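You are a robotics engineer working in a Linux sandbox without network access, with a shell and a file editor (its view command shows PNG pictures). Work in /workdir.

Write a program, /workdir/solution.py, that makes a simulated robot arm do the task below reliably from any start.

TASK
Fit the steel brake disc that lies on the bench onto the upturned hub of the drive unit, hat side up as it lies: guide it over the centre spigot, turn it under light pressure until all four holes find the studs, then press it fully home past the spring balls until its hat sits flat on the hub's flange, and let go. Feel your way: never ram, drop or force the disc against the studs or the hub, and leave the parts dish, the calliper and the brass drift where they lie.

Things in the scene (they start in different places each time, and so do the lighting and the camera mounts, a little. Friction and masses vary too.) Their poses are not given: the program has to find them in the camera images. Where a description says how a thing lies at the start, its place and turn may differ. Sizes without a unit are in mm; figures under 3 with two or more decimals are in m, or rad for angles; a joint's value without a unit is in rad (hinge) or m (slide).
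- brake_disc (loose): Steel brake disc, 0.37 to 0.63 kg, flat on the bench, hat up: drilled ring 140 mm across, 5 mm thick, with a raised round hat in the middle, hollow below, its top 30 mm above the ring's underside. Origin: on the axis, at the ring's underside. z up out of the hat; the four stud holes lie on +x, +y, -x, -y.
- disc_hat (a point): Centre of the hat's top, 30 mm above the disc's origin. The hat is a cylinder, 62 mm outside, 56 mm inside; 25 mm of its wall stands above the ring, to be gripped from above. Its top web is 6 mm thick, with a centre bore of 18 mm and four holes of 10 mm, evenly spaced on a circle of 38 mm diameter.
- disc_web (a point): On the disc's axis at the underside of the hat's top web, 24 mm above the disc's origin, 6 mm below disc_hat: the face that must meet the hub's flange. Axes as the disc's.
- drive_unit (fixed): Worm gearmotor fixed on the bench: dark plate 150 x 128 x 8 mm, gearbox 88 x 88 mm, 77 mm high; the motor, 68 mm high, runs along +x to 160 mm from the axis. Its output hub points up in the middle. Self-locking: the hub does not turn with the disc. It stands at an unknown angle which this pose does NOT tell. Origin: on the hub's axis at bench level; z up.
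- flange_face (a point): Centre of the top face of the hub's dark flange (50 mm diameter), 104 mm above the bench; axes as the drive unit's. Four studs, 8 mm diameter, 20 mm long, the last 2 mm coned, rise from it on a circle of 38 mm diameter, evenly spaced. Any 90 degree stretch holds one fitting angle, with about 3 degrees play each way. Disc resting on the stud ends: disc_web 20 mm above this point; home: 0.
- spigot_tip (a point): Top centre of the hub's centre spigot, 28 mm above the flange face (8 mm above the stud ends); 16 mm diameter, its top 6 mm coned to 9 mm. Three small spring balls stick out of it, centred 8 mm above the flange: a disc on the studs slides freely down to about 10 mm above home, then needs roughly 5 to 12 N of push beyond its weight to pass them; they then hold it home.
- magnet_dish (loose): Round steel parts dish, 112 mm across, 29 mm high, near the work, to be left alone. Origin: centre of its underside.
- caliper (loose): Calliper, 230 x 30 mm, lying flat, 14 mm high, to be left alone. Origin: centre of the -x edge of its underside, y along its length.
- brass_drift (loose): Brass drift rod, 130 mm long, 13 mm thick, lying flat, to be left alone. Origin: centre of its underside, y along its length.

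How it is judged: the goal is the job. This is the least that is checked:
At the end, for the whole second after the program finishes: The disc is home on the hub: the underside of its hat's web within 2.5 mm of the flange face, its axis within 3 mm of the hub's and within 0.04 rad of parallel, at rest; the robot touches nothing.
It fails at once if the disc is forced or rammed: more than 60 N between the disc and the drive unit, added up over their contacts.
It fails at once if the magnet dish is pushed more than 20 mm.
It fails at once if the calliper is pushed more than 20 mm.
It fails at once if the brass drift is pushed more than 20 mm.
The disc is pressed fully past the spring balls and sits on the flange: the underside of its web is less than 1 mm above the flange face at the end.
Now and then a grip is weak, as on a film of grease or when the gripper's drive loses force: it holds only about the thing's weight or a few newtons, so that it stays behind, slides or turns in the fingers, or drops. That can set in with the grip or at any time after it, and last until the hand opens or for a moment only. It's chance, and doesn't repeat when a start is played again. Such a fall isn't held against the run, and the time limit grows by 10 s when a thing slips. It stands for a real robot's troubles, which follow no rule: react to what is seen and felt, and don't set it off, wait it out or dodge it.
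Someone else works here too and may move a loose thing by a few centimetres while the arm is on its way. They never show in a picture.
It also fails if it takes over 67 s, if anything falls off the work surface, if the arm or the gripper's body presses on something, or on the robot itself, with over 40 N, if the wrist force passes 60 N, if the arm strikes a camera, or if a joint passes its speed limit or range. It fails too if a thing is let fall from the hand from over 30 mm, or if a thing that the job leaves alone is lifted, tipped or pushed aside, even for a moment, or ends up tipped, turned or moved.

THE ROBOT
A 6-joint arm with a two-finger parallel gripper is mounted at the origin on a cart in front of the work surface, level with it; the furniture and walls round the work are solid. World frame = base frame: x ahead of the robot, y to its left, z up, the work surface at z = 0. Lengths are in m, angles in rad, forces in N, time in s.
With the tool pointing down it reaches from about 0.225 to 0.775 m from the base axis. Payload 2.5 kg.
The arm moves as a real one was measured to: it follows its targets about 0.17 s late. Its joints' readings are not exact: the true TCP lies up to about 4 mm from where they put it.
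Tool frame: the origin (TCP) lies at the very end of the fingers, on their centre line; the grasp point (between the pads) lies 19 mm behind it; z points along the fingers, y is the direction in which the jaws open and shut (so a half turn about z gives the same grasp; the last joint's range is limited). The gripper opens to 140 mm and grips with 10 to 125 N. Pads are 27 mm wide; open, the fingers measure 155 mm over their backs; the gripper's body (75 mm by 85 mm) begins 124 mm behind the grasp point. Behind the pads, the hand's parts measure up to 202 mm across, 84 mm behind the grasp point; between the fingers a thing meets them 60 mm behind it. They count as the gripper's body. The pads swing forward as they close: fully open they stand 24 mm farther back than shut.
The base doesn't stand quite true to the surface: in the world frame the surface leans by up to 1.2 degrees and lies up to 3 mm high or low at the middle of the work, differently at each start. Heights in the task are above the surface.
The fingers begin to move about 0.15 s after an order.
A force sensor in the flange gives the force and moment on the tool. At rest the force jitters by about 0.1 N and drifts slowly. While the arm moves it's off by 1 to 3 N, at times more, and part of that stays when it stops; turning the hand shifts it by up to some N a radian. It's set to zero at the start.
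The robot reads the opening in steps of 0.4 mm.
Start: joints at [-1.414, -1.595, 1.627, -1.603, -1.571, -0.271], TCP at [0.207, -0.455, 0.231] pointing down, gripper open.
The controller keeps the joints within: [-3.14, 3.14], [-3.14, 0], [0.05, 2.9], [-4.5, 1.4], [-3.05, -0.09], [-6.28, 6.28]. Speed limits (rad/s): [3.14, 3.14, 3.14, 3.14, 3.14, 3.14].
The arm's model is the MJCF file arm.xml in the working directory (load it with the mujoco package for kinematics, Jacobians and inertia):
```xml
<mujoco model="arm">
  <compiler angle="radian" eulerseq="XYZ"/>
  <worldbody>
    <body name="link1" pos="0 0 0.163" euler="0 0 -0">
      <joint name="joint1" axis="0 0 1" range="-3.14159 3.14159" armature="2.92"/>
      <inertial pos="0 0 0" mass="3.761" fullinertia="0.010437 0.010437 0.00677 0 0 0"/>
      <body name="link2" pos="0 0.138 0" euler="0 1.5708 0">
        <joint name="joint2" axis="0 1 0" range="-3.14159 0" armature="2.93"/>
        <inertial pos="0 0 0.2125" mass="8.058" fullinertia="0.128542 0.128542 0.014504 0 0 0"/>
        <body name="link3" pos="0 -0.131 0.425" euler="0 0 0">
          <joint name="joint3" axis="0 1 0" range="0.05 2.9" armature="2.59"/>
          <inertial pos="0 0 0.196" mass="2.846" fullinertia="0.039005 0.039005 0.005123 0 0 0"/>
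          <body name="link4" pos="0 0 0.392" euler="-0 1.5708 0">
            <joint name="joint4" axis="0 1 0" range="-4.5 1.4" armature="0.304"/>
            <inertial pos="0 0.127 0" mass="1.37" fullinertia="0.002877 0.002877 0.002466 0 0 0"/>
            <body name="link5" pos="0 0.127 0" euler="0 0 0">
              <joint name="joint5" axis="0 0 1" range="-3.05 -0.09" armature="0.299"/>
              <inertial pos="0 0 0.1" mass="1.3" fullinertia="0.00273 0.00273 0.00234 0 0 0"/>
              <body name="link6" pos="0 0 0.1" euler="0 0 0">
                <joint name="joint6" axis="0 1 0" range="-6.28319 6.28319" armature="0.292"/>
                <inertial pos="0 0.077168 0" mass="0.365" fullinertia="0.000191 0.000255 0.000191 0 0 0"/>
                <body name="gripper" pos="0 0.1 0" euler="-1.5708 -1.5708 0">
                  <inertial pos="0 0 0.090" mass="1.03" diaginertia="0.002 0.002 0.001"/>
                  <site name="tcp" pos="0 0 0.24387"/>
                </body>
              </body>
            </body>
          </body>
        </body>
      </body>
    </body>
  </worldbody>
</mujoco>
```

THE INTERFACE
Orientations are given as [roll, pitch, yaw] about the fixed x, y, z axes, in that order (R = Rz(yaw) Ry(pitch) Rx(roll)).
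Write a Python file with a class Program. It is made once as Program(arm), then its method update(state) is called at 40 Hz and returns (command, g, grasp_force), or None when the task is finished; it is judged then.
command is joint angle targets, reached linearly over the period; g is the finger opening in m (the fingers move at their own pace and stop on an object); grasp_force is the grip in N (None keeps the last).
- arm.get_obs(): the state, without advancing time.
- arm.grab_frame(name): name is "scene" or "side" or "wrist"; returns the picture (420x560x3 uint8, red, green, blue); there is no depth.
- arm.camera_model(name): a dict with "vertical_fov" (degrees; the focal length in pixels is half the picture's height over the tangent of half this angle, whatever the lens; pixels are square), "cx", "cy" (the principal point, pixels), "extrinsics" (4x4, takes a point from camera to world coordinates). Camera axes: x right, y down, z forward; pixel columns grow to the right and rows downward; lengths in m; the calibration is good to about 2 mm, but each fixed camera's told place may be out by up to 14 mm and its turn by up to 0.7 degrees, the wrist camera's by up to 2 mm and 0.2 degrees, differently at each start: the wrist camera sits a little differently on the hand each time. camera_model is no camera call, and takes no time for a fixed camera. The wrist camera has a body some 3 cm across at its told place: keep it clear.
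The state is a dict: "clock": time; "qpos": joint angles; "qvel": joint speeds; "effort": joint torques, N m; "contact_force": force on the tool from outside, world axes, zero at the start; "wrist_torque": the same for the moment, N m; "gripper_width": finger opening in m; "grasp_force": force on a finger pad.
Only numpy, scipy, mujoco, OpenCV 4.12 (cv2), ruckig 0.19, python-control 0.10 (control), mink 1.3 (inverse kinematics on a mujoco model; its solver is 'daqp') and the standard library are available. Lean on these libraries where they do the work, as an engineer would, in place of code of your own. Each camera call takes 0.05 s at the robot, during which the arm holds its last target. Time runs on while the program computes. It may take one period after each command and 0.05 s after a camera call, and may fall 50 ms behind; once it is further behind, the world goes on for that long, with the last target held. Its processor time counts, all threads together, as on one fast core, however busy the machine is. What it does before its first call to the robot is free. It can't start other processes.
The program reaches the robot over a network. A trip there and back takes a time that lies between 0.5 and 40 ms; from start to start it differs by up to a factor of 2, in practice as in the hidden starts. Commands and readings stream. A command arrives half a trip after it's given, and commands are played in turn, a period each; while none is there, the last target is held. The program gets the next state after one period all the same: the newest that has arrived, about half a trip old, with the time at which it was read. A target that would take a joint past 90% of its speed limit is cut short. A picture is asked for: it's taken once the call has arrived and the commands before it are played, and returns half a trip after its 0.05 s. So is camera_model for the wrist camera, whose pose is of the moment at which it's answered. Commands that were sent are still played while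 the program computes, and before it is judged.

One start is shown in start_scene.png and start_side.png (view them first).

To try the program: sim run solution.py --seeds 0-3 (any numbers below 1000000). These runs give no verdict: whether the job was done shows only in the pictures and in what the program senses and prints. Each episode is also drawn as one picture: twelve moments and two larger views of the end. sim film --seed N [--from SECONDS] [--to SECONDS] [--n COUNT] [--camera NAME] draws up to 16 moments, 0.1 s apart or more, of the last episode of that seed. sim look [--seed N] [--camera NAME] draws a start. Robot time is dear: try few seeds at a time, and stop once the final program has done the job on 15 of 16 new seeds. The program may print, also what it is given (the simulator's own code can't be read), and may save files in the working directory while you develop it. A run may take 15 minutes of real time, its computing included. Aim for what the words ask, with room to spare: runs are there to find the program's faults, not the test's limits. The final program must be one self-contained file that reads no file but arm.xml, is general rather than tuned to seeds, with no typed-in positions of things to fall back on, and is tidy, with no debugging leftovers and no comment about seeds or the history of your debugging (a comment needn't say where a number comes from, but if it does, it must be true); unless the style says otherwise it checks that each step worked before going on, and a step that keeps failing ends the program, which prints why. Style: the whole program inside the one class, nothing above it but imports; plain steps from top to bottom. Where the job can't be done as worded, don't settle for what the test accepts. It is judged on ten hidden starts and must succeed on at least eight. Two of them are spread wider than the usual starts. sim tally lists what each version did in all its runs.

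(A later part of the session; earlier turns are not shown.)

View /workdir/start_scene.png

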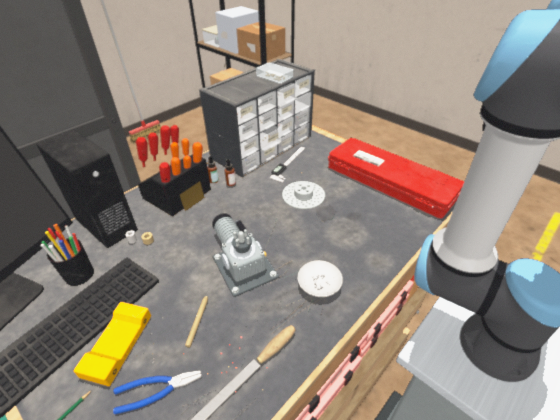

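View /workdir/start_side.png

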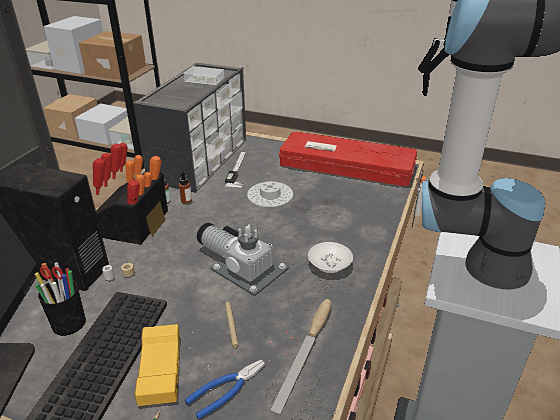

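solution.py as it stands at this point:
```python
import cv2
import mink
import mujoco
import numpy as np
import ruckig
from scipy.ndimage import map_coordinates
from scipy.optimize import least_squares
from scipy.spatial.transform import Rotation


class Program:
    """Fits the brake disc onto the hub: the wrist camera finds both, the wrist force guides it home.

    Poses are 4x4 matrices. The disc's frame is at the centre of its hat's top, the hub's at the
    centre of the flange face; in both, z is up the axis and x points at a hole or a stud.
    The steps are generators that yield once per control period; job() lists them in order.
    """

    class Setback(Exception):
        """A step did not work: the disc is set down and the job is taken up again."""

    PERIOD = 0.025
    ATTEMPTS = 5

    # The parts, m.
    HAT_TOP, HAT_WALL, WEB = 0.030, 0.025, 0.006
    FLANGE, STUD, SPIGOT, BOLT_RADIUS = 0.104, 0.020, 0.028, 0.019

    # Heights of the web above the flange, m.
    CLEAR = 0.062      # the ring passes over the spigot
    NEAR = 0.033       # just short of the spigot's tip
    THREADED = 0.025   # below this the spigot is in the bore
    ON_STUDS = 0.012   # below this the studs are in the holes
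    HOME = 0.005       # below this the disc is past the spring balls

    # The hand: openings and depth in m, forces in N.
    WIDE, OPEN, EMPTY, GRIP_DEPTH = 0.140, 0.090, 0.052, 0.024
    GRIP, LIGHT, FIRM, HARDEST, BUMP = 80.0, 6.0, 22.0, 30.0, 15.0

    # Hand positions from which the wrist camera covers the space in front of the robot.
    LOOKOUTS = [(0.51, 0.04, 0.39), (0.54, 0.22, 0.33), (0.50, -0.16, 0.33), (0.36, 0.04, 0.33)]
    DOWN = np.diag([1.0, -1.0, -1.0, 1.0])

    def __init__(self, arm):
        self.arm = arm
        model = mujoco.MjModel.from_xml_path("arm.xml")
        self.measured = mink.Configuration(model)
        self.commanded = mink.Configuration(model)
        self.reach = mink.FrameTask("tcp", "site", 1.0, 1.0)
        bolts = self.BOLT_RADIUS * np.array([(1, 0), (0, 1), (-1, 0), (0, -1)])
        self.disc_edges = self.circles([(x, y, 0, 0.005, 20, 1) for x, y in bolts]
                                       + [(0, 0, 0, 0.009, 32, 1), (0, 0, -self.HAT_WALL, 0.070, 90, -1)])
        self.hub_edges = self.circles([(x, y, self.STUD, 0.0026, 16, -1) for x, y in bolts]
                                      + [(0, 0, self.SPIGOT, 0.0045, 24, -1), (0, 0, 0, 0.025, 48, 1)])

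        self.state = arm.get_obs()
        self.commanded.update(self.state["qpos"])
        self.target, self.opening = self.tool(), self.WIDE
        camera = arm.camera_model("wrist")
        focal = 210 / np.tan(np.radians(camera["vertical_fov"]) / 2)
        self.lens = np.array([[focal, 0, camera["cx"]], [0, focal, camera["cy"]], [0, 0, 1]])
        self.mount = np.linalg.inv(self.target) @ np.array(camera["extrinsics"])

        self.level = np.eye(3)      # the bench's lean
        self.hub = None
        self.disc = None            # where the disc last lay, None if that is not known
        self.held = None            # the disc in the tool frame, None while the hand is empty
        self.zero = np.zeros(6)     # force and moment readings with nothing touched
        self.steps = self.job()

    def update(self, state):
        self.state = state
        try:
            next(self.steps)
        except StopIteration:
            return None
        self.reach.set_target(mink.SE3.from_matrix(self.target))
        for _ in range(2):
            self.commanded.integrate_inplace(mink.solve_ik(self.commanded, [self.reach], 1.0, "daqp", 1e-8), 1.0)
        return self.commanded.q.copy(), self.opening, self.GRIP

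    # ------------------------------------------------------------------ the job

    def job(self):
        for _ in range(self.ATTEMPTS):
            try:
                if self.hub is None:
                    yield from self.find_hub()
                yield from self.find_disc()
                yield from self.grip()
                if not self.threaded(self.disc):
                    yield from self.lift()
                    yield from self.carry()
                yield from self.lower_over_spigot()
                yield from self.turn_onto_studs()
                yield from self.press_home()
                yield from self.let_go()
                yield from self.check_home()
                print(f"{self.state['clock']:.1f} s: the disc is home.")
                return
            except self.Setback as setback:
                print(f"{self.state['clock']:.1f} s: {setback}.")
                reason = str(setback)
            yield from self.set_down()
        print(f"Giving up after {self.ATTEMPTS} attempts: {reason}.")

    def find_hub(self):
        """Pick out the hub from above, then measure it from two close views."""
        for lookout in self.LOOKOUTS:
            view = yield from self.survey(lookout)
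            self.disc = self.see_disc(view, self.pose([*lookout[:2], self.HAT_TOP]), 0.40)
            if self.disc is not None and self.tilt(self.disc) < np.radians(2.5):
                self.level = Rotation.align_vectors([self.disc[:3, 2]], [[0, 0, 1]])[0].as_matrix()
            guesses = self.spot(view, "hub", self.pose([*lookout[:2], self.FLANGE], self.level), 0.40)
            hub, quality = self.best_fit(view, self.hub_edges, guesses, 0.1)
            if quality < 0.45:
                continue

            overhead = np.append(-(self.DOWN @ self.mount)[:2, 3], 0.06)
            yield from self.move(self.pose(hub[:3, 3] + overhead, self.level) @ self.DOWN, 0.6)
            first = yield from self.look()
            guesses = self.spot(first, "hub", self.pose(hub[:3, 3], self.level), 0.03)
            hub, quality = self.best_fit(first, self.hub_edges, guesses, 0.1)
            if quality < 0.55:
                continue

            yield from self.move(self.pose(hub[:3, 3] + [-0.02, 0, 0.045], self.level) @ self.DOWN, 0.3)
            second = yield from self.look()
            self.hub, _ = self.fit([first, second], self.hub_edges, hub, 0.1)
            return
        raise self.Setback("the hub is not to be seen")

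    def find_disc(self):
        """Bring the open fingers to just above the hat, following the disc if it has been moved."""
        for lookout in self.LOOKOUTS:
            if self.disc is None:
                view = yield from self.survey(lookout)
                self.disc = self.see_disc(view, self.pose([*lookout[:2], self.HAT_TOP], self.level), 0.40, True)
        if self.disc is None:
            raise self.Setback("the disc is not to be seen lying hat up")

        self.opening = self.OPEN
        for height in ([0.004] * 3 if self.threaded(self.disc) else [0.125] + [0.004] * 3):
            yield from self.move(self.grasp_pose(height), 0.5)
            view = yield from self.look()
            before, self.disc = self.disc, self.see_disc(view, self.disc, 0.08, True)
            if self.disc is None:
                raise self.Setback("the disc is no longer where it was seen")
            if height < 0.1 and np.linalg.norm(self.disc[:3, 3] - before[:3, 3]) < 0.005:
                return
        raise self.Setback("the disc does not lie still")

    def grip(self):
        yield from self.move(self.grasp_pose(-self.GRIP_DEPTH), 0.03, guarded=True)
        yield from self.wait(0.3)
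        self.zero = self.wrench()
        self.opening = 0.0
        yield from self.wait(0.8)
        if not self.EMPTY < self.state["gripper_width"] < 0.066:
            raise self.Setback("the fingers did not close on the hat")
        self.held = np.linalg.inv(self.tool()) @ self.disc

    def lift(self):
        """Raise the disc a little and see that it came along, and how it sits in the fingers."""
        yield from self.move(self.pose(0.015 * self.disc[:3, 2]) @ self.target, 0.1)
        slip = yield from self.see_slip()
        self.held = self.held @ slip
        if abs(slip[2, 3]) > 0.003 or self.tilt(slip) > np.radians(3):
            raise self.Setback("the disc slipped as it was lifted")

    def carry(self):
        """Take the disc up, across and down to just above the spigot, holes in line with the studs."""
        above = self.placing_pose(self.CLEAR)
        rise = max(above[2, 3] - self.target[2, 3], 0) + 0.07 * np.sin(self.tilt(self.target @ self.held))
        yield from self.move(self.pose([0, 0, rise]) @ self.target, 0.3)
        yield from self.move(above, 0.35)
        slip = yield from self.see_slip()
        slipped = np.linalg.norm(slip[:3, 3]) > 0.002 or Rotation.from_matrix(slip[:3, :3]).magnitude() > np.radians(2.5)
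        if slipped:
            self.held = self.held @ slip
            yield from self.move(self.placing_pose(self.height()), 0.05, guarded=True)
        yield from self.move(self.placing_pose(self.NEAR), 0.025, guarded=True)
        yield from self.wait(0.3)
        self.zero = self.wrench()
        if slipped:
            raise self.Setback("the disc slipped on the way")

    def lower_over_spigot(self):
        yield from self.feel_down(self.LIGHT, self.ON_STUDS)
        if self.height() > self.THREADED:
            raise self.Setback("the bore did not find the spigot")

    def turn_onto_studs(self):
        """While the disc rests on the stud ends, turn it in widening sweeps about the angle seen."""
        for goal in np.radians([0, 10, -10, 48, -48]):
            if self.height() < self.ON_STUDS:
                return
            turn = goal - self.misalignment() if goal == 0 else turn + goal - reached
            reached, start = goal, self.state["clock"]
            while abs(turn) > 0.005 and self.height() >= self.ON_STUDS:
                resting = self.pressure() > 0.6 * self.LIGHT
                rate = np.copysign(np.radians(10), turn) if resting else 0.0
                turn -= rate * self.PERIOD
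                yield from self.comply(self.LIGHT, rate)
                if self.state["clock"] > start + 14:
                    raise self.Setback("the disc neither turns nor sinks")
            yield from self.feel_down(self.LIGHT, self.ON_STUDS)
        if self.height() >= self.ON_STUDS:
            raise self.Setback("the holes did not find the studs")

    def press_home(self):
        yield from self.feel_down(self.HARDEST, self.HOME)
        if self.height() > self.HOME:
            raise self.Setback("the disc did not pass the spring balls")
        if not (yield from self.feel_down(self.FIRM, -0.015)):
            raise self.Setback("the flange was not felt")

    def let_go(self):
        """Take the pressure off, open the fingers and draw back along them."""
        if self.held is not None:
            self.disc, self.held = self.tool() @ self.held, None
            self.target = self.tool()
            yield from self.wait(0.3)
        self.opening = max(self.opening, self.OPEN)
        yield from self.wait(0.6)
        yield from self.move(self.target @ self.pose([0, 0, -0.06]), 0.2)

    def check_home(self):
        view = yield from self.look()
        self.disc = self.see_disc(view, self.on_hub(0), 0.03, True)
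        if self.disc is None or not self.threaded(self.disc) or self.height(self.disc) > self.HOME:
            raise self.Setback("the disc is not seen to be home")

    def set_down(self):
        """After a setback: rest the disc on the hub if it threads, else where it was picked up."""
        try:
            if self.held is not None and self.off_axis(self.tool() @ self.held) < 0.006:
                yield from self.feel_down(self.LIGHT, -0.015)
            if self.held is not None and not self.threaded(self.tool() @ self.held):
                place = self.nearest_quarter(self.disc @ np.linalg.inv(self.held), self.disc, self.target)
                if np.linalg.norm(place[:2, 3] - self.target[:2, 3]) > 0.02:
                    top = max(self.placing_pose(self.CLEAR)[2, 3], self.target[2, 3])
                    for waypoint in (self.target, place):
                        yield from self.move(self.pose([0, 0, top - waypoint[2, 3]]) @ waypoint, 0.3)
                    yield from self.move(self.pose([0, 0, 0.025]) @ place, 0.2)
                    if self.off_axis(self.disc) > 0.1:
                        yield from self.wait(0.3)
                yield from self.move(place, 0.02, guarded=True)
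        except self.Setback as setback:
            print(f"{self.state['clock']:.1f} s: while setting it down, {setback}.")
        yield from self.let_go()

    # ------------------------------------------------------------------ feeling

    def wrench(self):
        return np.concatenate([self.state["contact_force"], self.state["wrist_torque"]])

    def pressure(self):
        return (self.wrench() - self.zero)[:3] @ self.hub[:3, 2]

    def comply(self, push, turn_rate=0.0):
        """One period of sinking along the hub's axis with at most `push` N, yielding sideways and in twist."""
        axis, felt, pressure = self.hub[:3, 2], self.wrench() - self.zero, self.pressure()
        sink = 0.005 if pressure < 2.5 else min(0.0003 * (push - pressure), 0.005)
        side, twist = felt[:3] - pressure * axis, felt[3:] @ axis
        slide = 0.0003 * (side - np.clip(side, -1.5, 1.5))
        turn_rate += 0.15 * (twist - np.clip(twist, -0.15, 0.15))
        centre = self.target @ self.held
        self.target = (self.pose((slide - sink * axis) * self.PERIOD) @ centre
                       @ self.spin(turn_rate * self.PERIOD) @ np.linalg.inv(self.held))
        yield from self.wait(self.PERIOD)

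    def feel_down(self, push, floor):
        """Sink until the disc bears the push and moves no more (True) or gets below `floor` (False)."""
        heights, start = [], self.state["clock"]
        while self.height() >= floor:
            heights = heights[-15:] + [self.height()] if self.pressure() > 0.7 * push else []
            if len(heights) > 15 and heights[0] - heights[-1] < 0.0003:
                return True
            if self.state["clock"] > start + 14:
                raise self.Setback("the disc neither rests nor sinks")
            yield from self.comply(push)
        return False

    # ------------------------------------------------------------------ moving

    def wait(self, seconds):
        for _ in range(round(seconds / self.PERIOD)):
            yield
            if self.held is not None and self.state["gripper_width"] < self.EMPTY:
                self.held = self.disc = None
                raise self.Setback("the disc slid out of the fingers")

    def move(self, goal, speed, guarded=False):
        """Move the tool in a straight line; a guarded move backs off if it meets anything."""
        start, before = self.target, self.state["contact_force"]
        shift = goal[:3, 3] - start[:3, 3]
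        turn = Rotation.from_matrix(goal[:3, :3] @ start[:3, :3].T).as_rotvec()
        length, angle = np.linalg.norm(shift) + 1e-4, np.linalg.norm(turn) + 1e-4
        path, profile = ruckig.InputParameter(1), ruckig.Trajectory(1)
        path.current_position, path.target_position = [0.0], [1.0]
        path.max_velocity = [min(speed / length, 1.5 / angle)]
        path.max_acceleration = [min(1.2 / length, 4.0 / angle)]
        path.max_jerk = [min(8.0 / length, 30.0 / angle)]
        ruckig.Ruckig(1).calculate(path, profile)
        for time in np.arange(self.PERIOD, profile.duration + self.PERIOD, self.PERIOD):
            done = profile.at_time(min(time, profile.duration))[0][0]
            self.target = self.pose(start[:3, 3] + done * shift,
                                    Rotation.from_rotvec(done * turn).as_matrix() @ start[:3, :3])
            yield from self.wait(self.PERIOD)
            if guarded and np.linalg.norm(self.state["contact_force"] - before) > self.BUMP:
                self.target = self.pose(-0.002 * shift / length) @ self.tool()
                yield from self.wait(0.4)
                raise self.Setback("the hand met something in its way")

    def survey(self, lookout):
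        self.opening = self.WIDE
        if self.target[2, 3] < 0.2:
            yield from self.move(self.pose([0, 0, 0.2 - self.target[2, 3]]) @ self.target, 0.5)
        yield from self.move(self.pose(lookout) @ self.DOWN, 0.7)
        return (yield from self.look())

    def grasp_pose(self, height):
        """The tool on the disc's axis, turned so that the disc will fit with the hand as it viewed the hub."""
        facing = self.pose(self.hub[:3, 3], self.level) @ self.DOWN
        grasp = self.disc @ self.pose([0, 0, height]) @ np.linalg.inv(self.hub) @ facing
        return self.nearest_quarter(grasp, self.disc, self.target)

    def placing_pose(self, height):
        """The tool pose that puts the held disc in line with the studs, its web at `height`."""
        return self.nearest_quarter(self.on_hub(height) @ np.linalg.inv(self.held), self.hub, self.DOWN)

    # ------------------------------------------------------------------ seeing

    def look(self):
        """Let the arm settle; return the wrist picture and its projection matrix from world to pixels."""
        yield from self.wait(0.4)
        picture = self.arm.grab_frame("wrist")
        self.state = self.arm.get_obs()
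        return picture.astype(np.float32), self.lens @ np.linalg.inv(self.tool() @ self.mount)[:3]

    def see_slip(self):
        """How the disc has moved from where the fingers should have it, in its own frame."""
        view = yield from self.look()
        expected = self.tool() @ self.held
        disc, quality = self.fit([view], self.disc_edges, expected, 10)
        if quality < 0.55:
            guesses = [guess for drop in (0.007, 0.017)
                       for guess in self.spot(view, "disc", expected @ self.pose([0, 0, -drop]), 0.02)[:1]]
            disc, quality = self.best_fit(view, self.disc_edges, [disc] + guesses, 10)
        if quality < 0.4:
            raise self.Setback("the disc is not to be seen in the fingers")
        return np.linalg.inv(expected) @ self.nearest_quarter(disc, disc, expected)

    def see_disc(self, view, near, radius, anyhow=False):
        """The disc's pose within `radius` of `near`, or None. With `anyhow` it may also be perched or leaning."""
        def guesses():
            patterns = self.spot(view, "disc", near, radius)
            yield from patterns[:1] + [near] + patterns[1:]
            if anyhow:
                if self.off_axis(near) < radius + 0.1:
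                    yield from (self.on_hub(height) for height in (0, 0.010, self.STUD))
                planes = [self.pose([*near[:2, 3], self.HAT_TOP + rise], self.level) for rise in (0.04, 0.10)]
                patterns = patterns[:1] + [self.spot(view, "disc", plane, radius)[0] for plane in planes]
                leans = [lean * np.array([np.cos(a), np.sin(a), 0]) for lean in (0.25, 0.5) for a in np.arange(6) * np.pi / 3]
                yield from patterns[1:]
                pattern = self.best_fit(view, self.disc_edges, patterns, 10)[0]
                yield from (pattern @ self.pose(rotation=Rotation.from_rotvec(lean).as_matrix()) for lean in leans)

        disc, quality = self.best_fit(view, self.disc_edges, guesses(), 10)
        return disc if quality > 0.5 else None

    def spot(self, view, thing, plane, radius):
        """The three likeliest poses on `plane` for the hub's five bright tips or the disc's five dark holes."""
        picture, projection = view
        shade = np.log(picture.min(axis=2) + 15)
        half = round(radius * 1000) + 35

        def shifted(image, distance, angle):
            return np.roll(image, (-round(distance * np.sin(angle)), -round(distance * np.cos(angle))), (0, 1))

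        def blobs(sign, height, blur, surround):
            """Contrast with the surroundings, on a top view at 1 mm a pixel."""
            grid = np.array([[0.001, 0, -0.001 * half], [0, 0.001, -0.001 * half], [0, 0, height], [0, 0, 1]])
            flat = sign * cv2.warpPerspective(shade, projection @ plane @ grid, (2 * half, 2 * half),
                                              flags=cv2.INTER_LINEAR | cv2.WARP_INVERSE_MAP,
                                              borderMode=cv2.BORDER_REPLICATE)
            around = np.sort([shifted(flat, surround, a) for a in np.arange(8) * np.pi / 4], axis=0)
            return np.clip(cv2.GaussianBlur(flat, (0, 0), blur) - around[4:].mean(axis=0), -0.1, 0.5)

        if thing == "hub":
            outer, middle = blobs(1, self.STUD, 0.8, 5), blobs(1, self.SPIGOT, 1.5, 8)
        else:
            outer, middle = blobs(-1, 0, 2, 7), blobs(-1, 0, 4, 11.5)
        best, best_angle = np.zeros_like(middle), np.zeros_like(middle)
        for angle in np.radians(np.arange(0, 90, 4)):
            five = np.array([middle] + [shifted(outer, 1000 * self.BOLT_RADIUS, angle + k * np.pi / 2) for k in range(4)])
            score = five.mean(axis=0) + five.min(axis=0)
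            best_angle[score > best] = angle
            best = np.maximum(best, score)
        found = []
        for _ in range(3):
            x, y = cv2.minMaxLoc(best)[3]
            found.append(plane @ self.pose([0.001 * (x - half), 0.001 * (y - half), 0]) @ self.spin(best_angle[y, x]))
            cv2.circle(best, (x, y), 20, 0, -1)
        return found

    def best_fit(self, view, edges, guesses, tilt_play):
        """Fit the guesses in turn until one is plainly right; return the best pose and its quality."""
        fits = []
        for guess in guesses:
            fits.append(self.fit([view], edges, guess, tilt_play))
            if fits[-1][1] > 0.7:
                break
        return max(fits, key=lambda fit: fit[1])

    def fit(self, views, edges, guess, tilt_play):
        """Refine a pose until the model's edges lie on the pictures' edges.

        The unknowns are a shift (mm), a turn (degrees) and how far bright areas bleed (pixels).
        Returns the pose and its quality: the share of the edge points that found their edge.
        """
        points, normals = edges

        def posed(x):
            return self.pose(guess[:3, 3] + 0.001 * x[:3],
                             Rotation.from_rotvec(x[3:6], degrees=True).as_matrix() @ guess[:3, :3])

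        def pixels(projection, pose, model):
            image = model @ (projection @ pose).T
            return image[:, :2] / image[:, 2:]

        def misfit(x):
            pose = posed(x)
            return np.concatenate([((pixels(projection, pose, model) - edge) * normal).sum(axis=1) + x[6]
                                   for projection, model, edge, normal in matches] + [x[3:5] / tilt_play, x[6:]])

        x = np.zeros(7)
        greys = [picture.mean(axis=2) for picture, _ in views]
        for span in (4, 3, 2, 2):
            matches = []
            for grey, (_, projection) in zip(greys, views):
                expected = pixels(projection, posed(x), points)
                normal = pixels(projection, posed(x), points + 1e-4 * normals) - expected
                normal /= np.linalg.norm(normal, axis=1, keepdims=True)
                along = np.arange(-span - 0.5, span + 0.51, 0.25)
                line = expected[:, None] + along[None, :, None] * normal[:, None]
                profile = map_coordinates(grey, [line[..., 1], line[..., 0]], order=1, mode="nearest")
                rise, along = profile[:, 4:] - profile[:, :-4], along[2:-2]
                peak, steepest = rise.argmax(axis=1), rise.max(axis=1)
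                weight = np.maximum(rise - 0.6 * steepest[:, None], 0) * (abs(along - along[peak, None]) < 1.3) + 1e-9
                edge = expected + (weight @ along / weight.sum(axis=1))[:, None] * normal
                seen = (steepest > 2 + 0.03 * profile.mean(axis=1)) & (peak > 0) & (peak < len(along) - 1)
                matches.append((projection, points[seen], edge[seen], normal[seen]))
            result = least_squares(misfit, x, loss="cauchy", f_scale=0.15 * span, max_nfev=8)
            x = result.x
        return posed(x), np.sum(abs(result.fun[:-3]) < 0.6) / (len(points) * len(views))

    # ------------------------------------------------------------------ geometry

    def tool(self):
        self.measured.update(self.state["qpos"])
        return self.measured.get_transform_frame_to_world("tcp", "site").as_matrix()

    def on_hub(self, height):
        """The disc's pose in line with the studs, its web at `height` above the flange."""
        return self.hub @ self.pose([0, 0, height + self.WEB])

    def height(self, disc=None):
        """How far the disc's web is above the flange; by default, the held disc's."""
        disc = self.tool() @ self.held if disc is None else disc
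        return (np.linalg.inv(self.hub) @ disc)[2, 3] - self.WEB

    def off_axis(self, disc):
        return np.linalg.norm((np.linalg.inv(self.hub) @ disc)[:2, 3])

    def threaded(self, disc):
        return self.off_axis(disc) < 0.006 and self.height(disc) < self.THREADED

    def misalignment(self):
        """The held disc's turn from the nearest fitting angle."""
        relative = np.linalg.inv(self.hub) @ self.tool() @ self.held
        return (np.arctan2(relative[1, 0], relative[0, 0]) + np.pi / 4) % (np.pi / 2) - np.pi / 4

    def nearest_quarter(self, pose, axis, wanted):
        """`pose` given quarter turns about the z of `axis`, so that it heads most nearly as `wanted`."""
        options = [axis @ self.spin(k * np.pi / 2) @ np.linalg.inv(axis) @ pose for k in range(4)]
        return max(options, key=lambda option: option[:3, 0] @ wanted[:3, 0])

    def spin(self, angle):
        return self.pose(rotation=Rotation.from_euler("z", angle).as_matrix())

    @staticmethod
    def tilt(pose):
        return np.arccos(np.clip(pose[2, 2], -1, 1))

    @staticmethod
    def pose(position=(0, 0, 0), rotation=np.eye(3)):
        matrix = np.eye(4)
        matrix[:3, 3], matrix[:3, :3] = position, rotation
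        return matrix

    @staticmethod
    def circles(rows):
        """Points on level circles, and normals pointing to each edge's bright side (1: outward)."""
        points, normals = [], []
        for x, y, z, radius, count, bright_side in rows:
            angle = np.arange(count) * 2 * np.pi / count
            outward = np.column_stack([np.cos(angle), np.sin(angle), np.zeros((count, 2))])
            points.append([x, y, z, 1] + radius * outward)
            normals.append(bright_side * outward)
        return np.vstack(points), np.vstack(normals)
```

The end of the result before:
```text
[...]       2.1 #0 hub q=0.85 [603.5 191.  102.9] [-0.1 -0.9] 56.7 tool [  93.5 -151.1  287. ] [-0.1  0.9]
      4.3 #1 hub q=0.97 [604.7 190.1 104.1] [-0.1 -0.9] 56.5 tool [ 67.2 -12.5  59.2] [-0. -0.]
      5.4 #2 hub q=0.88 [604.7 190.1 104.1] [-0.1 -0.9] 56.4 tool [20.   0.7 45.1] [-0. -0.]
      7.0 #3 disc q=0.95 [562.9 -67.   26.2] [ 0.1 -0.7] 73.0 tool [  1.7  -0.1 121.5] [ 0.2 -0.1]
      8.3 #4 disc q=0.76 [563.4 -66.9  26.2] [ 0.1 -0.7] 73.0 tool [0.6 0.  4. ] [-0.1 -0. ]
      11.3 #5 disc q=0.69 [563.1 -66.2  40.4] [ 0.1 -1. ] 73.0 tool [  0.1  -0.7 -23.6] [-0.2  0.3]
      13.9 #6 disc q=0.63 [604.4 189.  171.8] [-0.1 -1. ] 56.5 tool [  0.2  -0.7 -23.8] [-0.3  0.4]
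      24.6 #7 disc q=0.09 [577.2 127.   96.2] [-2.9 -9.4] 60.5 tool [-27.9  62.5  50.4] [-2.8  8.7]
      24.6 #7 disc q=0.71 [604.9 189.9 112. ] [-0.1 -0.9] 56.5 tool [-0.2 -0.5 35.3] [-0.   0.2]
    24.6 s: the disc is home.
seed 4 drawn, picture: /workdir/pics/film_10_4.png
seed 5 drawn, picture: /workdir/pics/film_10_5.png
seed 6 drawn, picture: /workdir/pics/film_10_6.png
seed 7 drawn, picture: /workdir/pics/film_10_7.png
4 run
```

```bash
cd /workdir; cat > pl.py <<'E'
import pickle,sys,cv2,numpy as np
rows=[]
for a in sys.argv[1:]:
    T=pickle.load(open(f'd/r_{a}.pk','rb'))['tr'];im=np.full((330,1400,3),255,'u1');t0,t1=T[0,0],T[-1,0]
    Y=lambda v:(260-6*v)
    for v in range(-10,41,10): cv2.line(im,(0,Y(v)),(1400,Y(v)),(210,)*3);cv2.putText(im,str(v),(0,Y(v)),0,.4,0)
    for t in range(int(t0)+1,int(t1)+1): x=int((t-t0)/(t1-t0)*1399);cv2.line(im,(x,0),(x,330),(235,)*3);cv2.putText(im,str(t),(x,328),0,.4,0)
    for k,(v,c,n) in enumerate([(T[:,1],(0,0,0),'h'),(T[:,4],(0,0,255),'Fz'),(T[:,2],(0,160,0),'Fx'),(T[:,3],(255,0,0),'Fy'),(T[:,7]*20,(200,0,200),'Tz*20'),(T[:,8],(0,160,255),'ang'),(T[:,9]-30,(120,120,120),'w-30'),(T[:,10]/4,(200,200,0),'grip/4')]):
        cv2.polylines(im,[np.c_[(T[:,0]-t0)/(t1-t0)*1399,Y(np.clip(v,-50,60))].astype('i4')],False,c,1,cv2.LINE_AA);cv2.putText(im,n,(600+k*70,12),0,.45,c)
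    cv2.putText(im,a,(400,12),0,.5,0);rows.append(im)
cv2.imwrite('p.png',np.vstack(rows))
E
python pl.py 0.08264 0.07390 0.09368 0.03983; python mkdev.py; sim run dev.py --seeds 8-13
```

View /workdir/p.png

```text
seed 8: ran (26.31 s, 0.62 s of it while the program computed)
  peaks (forces smoothed over 0.04 s; joint_speed as a share of its limit): {'wrist_N': 17.83, 'joint_speed': 0.51}; upsets: ['brake_disc was moved 16 mm at 6.4 s']
  printed:
    id 0.05799
    24.9 s: the disc is home.
seed 9: ran (25.83 s, 0.7 s of it while the program computed)
  peaks (forces smoothed over 0.04 s; joint_speed as a share of its limit): {'wrist_N': 17.81, 'joint_speed': 0.54}; upsets: ['brake_disc was moved 22 mm at 6.0 s']
  printed:
    id 0.06463
    24.5 s: the disc is home.
seed 10: ran (26.38 s, 0.71 s of it while the program computed)
  peaks (forces smoothed over 0.04 s; joint_speed as a share of its limit): {'wrist_N': 19.71, 'joint_speed': 0.51}
  printed:
    id 0.05991
    25.0 s: the disc is home.
seed 11: ran (25.91 s, 0.66 s of it while the program computed)
  peaks (forces smoothed over 0.04 s; joint_speed as a share of its limit): {'wrist_N': 19.87, 'joint_speed': 0.51}
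  printed:
    id 0.04283
    24.5 s: the disc is home.
seed 12: ran (26.01 s, 0.65 s of it while the program computed)
  peaks (forces smoothed over 0.04 s; joint_speed as a share of its limit): {'wrist_N': 16.59, 'joint_speed': 0.51}
  printed:
    id 0.06780
    24.6 s: the disc is home.
seed 13: ran (26.41 s, 1.09 s of it while the program computed)
  peaks (forces smoothed over 0.04 s; joint_speed as a share of its limit): {'wrist_N': 17.63, 'joint_speed': 0.51}; upsets: ['brake_disc was moved 32 mm at 3.7 s']
  printed:
    id 0.07230
    24.6 s: the disc is home.
seed 8 drawn, picture: /workdir/pics/film_16_8.png
seed 9 drawn, picture: /workdir/pics/film_16_9.png
seed 10 drawn, picture: /workdir/pics/film_16_10.png
seed 11 drawn, picture: /workdir/pics/film_16_11.png
seed 12 drawn, picture: /workdir/pics/film_16_12.png
seed 13 drawn, picture: /workdir/pics/film_16_13.png
6 run
```

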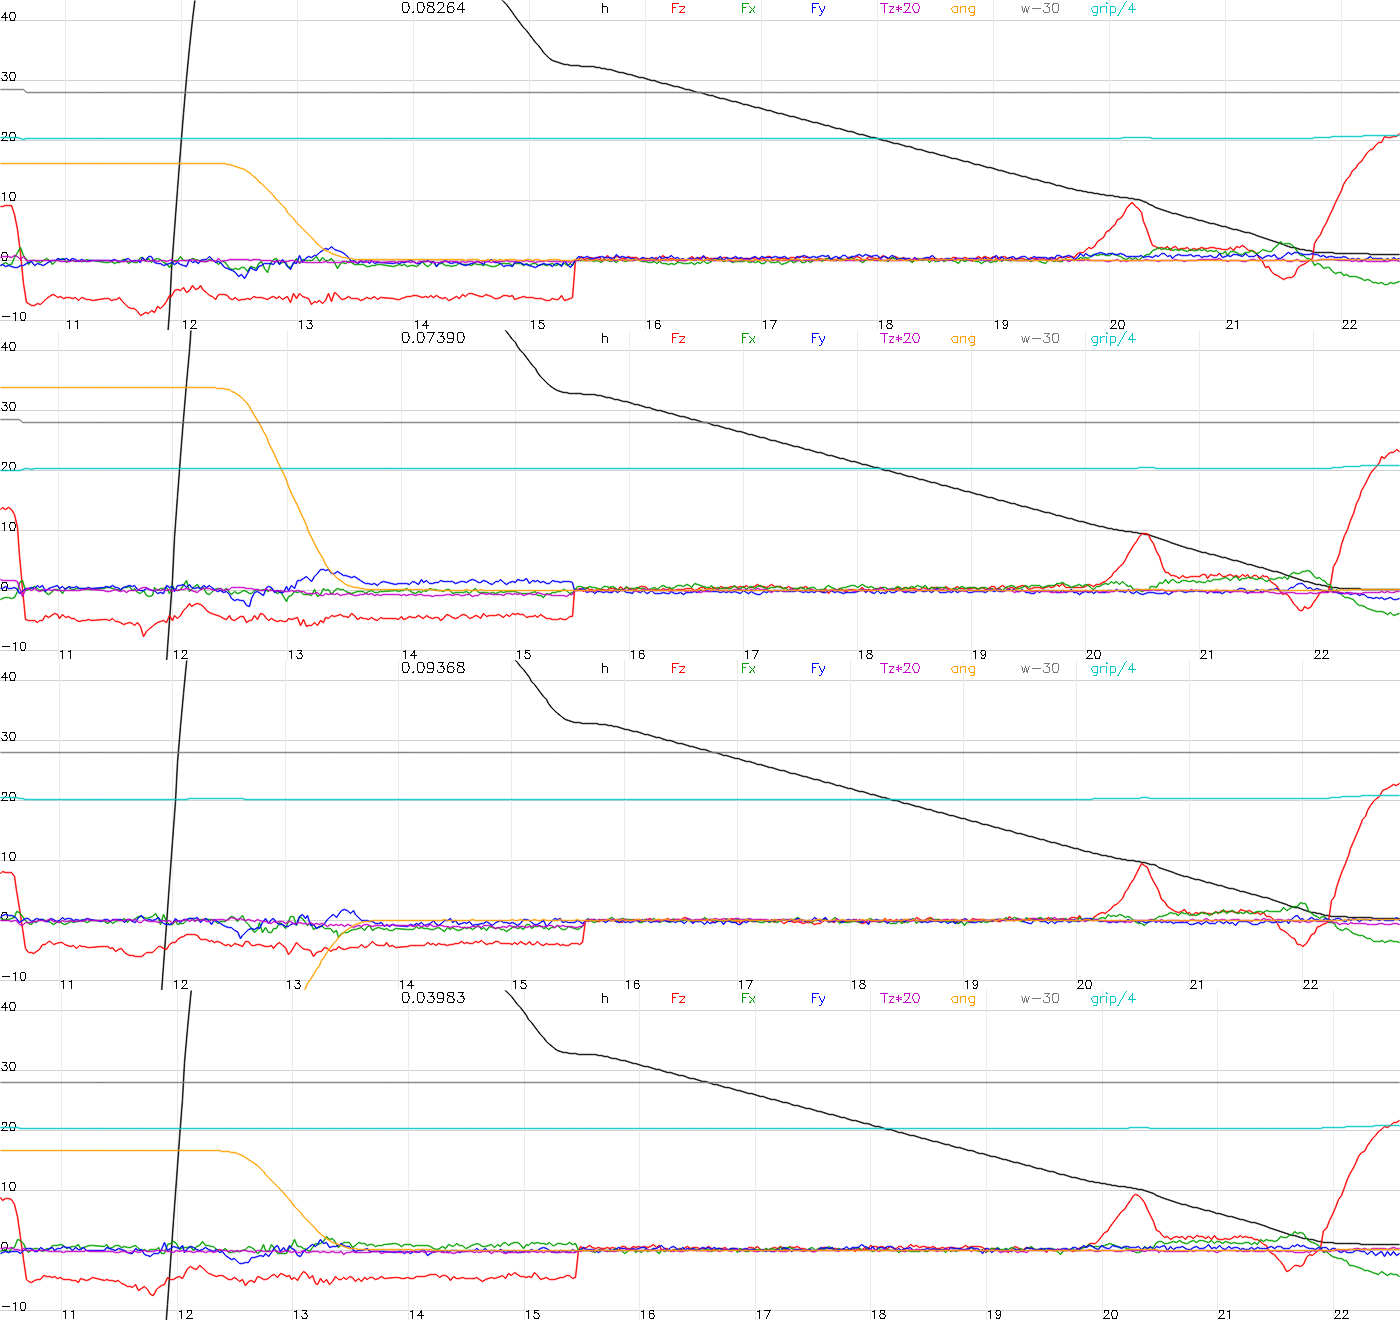

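```bash
cd /workdir; python - <<'E'
s=open('solution.py').read()
def rep(a,b):
    global s
    assert s.count(a)==1,a
    s=s.replace(a,b)
def between(a,b,new):
    global s
    i=s.index(a);j=s.index(b,i);s=s[:i]+new+s[j:]
rep("ON_STUDS = 0.012","ON_STUDS = 0.0145").__class__
rep("ON_STUDS = 0.0145   #","ON_STUDS = 0.0145  #")
rep("80.0, 6.0, 22.0, 30.0, 15.0","80.0, 6.0, 22.0, 30.0, 10.0")
rep("""        except StopIteration:
            return None
""","""        except StopIteration:
            return None
        except RuntimeError as reason:
            print(f"{state['clock']:.1f} s: giving up: {reason}.")
            return None
""")
between("        for _ in range(self.ATTEMPTS):","    def find_hub",'''        yield from self.find_hub()
        for _ in range(self.ATTEMPTS):
            try:
                yield from self.find_disc()
                yield from self.grip()
                if not self.threaded(self.disc):
                    yield from self.lift()
                    yield from self.carry()
                yield from self.lower_over_spigot()
                yield from self.turn_onto_studs()
                yield from self.press_home()
                yield from self.let_go()
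                yield from self.check_home()
                print(f"{self.state['clock']:.1f} s: the disc is home.")
                return
            except self.Setback as setback:
                print(f"{self.state['clock']:.1f} s: {setback}.")
            yield from self.set_down()
        raise RuntimeError(f"{self.ATTEMPTS} attempts failed")

''')
rep('raise self.Setback("the hub is not to be seen")','raise RuntimeError("the hub is not to be seen")')
rep('raise self.Setback("the disc is not to be seen lying hat up")','raise RuntimeError("the disc is not to be seen lying hat up")')
rep("self.grasp_pose(-self.GRIP_DEPTH), 0.03,","self.grasp_pose(-self.GRIP_DEPTH), 0.018,")
rep("self.placing_pose(self.NEAR), 0.025,","self.placing_pose(self.NEAR), 0.018,")
rep("""        if not self.EMPTY < self.state["gripper_width"] < 0.066:
            raise self.Setback("the fingers did not close on the hat")
""","""        if not self.EMPTY < self.state["gripper_width"] < 0.066 or self.grip_is_slack():
            raise self.Setback("the fingers did not close firmly on the hat")
""")
rep("""        if abs(slip[2, 3]) > 0.003 or self.tilt(slip) > np.radians(3):
            raise self.Setback("the disc slipped as it was lifted")""","""        if abs(slip[2, 3]) > 0.002 or self.tilt(slip) > np.radians(3) or self.grip_is_slack():
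            raise self.Setback("the grip gave way as the disc was lifted")""")
between("    def turn_onto_studs","    def press_home",'''    def turn_onto_studs(self):
        """While the disc rests on the stud ends, turn it to the angle seen, then sweep about that."""
        deadline = self.state["clock"] + 25
        for goal in np.radians([0, 10, -44, 44]):
            while self.height() >= self.ON_STUDS and abs(goal - self.misalignment()) > 0.005:
                if self.state["clock"] > deadline:
                    raise self.Setback("the disc neither turns nor sinks")
                way = np.sign(goal - self.misalignment())
                if way * self.twist() < -0.3:
                    break
                resting = self.pressure() > 0.7 * self.LIGHT
                yield from self.comply(self.LIGHT, way * np.radians(10) if resting else 0.0)
            yield from self.feel_down(self.LIGHT, self.ON_STUDS)
        if self.height() >= self.ON_STUDS:
            raise self.Setback("the holes did not find the studs")

''')
rep("""        self.disc = self.see_disc(view, self.on_hub(0), 0.03, True)
        if self.disc is None or not self.threaded(self.disc) or self.height(self.disc) > self.HOME:
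            raise self.Setback("the disc is not seen to be home")""","""        disc = self.see_disc(view, self.on_hub(0), 0.03, True)
        if disc is None or not self.threaded(disc) or self.height(disc) > self.HOME:
            raise self.Setback("the disc is not seen to be home")""")
rep("""                    yield from self.move(self.pose([0, 0, 0.025]) @ place, 0.2)
                    if self.off_axis(self.disc) > 0.1:
                        yield from self.wait(0.3)
                yield from self.move(place, 0.02, guarded=True)""","""                    yield from self.move(self.pose([0, 0, 0.025]) @ place, 0.2)
                    yield from self.wait(0.3)
                yield from self.move(place, 0.015, guarded=True)""")
rep("""    def comply(""","""    def twist(self):
        return (self.wrench() - self.zero)[3:] @ self.hub[:3, 2]

    def grip_is_slack(self):
        return self.state["grasp_force"] < 0.4 * self.GRIP

    def comply(""")
rep("""        axis, felt, pressure = self.hub[:3, 2], self.wrench() - self.zero, self.pressure()
""","""        axis, pressure, twist = self.hub[:3, 2], self.pressure(), self.twist()
""")
rep("side, twist = felt[:3] - pressure * axis, felt[3:] @ axis","side = (self.wrench() - self.zero)[:3] - pressure * axis")
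rep('''"""The held disc's turn from the nearest fitting angle."""
        relative = np.linalg.inv(self.hub) @ self.tool() @ self.held''','''"""The held disc's commanded turn from the nearest fitting angle."""
        relative = np.linalg.inv(self.hub) @ self.target @ self.held''')
open('solution.py','w').write(s)
E
cat > injA.py <<'E'
_fh=Base.find_hub
def fh(s):
    yield from _fh(s)
    off,ang={'0.09497':([.003,0,0],25),'0.05289':([-.002,.002,0],-7)}[s.id]
    s.hub=s.pose(off)@s.hub@s.spin(np.radians(ang))
Base.find_hub=fh
E
python mkdev.py injA.py; sim run dev.py --seeds 1,3; python pl.py 0.09497 0.05289
```

View /workdir/p.png

```text
seed 1: ran (34.68 s, 1.07 s of it while the program computed)
  peaks (forces smoothed over 0.04 s; joint_speed as a share of its limit): {'wrist_N': 17.12, 'joint_speed': 0.52}
  printed:
    id 0.09497
    32.9 s: the disc is home.
seed 3: ran (30.91 s, 1.1 s of it while the program computed)
  peaks (forces smoothed over 0.04 s; joint_speed as a share of its limit): {'wrist_N': 16.85, 'joint_speed': 0.51}; upsets: ['brake_disc was moved 25 mm at 5.9 s']
  printed:
    id 0.05289
    29.1 s: the disc is home.
seed 1 drawn, picture: /workdir/pics/film_18_1.png
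seed 3 drawn, picture: /workdir/pics/film_18_3.png
2 run
```

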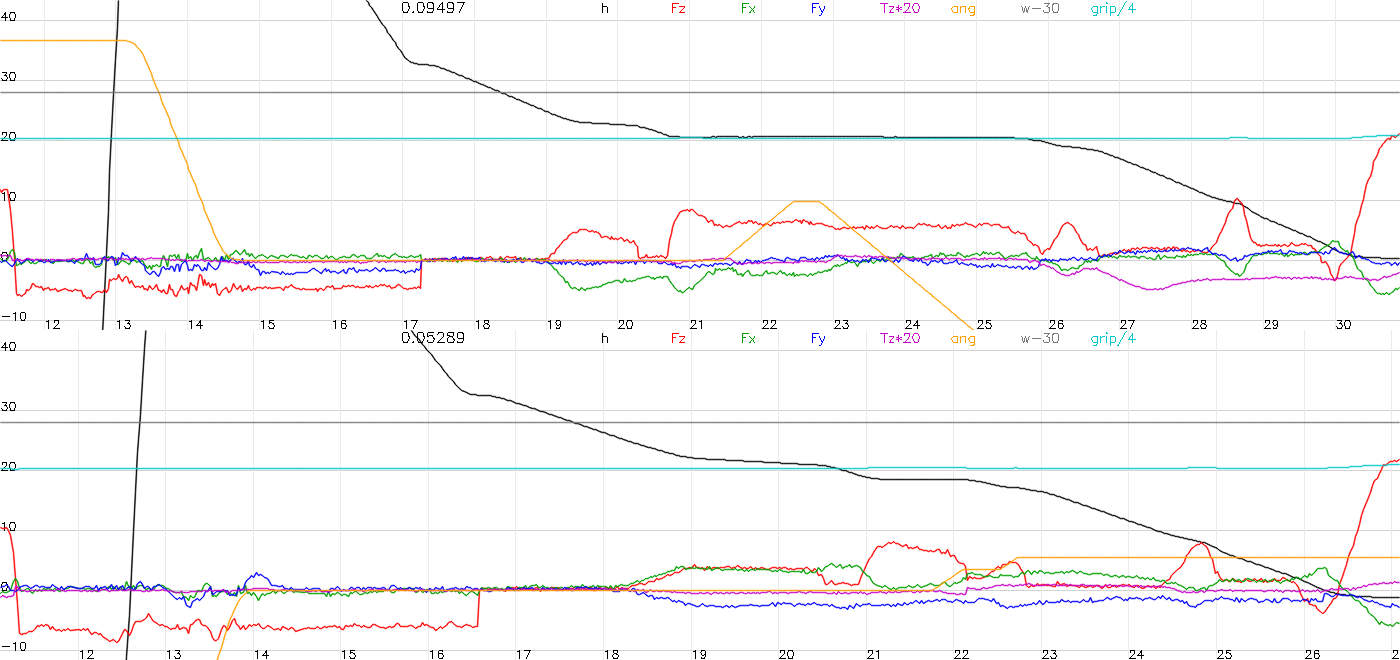

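```bash
cd /workdir; cat > injB.py <<'E'
_up=Program.update
MODES={'0.09497':('lift',99),'0.05289':('mid',.5),'0.08264':('near',.5),'0.07390':('hover',.5),'0.09368':('press',99),'0.03983':('edge',.5)}
def up(s,st):
    mode,dur=MODES[s.id]
    t0=getattr(s,'t0',None)
    if t0 is None and s.held is not None:
        d=s.tool()@s.held;o=s.off_axis(d);h=s.height()
        if {'lift':True,'mid':h>.055 and o<.27,'edge':h>.055 and o<.19,'near':o<.001 and h<.036,'hover':o<.001 and h<.058,'press':o<.002 and h<.016}[mode]:
            t0=s.t0=st['clock'];print('inject',mode,t0,o,h)
    weak=t0 is not None and st['clock']<t0+dur and not getattr(s,'over',False)
    if weak: st=dict(st,grasp_force=80.,gripper_width=.058)
    r=_up(s,st)
    if r is not None and weak:
        if r[1]>0: s.over=True
        else: r=(r[0],.064,r[2])
    return r
Program.update=up
E
python mkdev.py injB.py; sim run dev.py --seeds 1,3-7
```

```text
seed 1: ran (42.58 s, 0.97 s of it while the program computed)
  peaks (forces smoothed over 0.04 s; joint_speed as a share of its limit): {'wrist_N': 17.42, 'joint_speed': 0.51}
  printed:
    id 0.09497
    inject lift 11.275 0.4201225848891442 -0.07599777165592803
    12.1 s: the grip gave way as the disc was lifted.
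    19.1 s: the fingers did not close firmly on the hat.
    40.8 s: the disc is home.
seed 3: ran (39.45 s, 1.3 s of it while the program computed)
  peaks (forces smoothed over 0.04 s; joint_speed as a share of its limit): {'wrist_N': 15.99, 'joint_speed': 0.67}; upsets: ['brake_disc was moved 25 mm at 5.8 s']
  printed:
    id 0.05289
    inject mid 13.15 0.2689823685066051 0.06452876112739493
    13.9 s: the disc slid out of the fingers.
    37.6 s: the disc is home.
seed 4: ran (29.56 s, 1.43 s of it while the program computed)
  peaks (forces smoothed over 0.04 s; joint_speed as a share of its limit): {'wrist_N': 21.52, 'joint_speed': 0.51}
  printed:
    id 0.08264
    inject near 15.95 0.00035213662234123526 0.03597600199735306
    16.7 s: the disc slid out of the fingers.
    28.2 s: the disc is home.
seed 5: ran (28.2 s, 1.48 s of it while the program computed)
  peaks (forces smoothed over 0.04 s; joint_speed as a share of its limit): {'wrist_N': 23.1, 'joint_speed': 0.62}
  printed:
    id 0.07390
    inject hover 14.9083 0.0002487431841525722 0.057909743800722675
    15.7 s: the disc slid out of the fingers.
    26.8 s: the disc is home.
seed 6: ran (28.42 s, 0.6 s of it while the program computed)
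  peaks (forces smoothed over 0.04 s; joint_speed as a share of its limit): {'wrist_N': 19.01, 'joint_speed': 0.51}
  printed:
    id 0.09368
    inject press 20.175 0.0002558587338437656 0.015983967326498087
    27.1 s: the disc is home.
seed 7: ran (38.48 s, 1.05 s of it while the program computed)
  peaks (forces smoothed over 0.04 s; joint_speed as a share of its limit): {'wrist_N': 17.89, 'joint_speed': 0.51}
  printed:
    id 0.03983
    inject edge 13.3667 0.18282456995179325 0.06538427131776639
    14.1 s: the disc slid out of the fingers.
    37.1 s: the disc is home.
seed 1 drawn, picture: /workdir/pics/film_24_1.png
seed 3 drawn, picture: /workdir/pics/film_24_3.png
seed 4 drawn, picture: /workdir/pics/film_24_4.png
seed 5 drawn, picture: /workdir/pics/film_24_5.png
seed 6 drawn, picture: /workdir/pics/film_24_6.png
seed 7 drawn, picture: /workdir/pics/film_24_7.png
6 run
```

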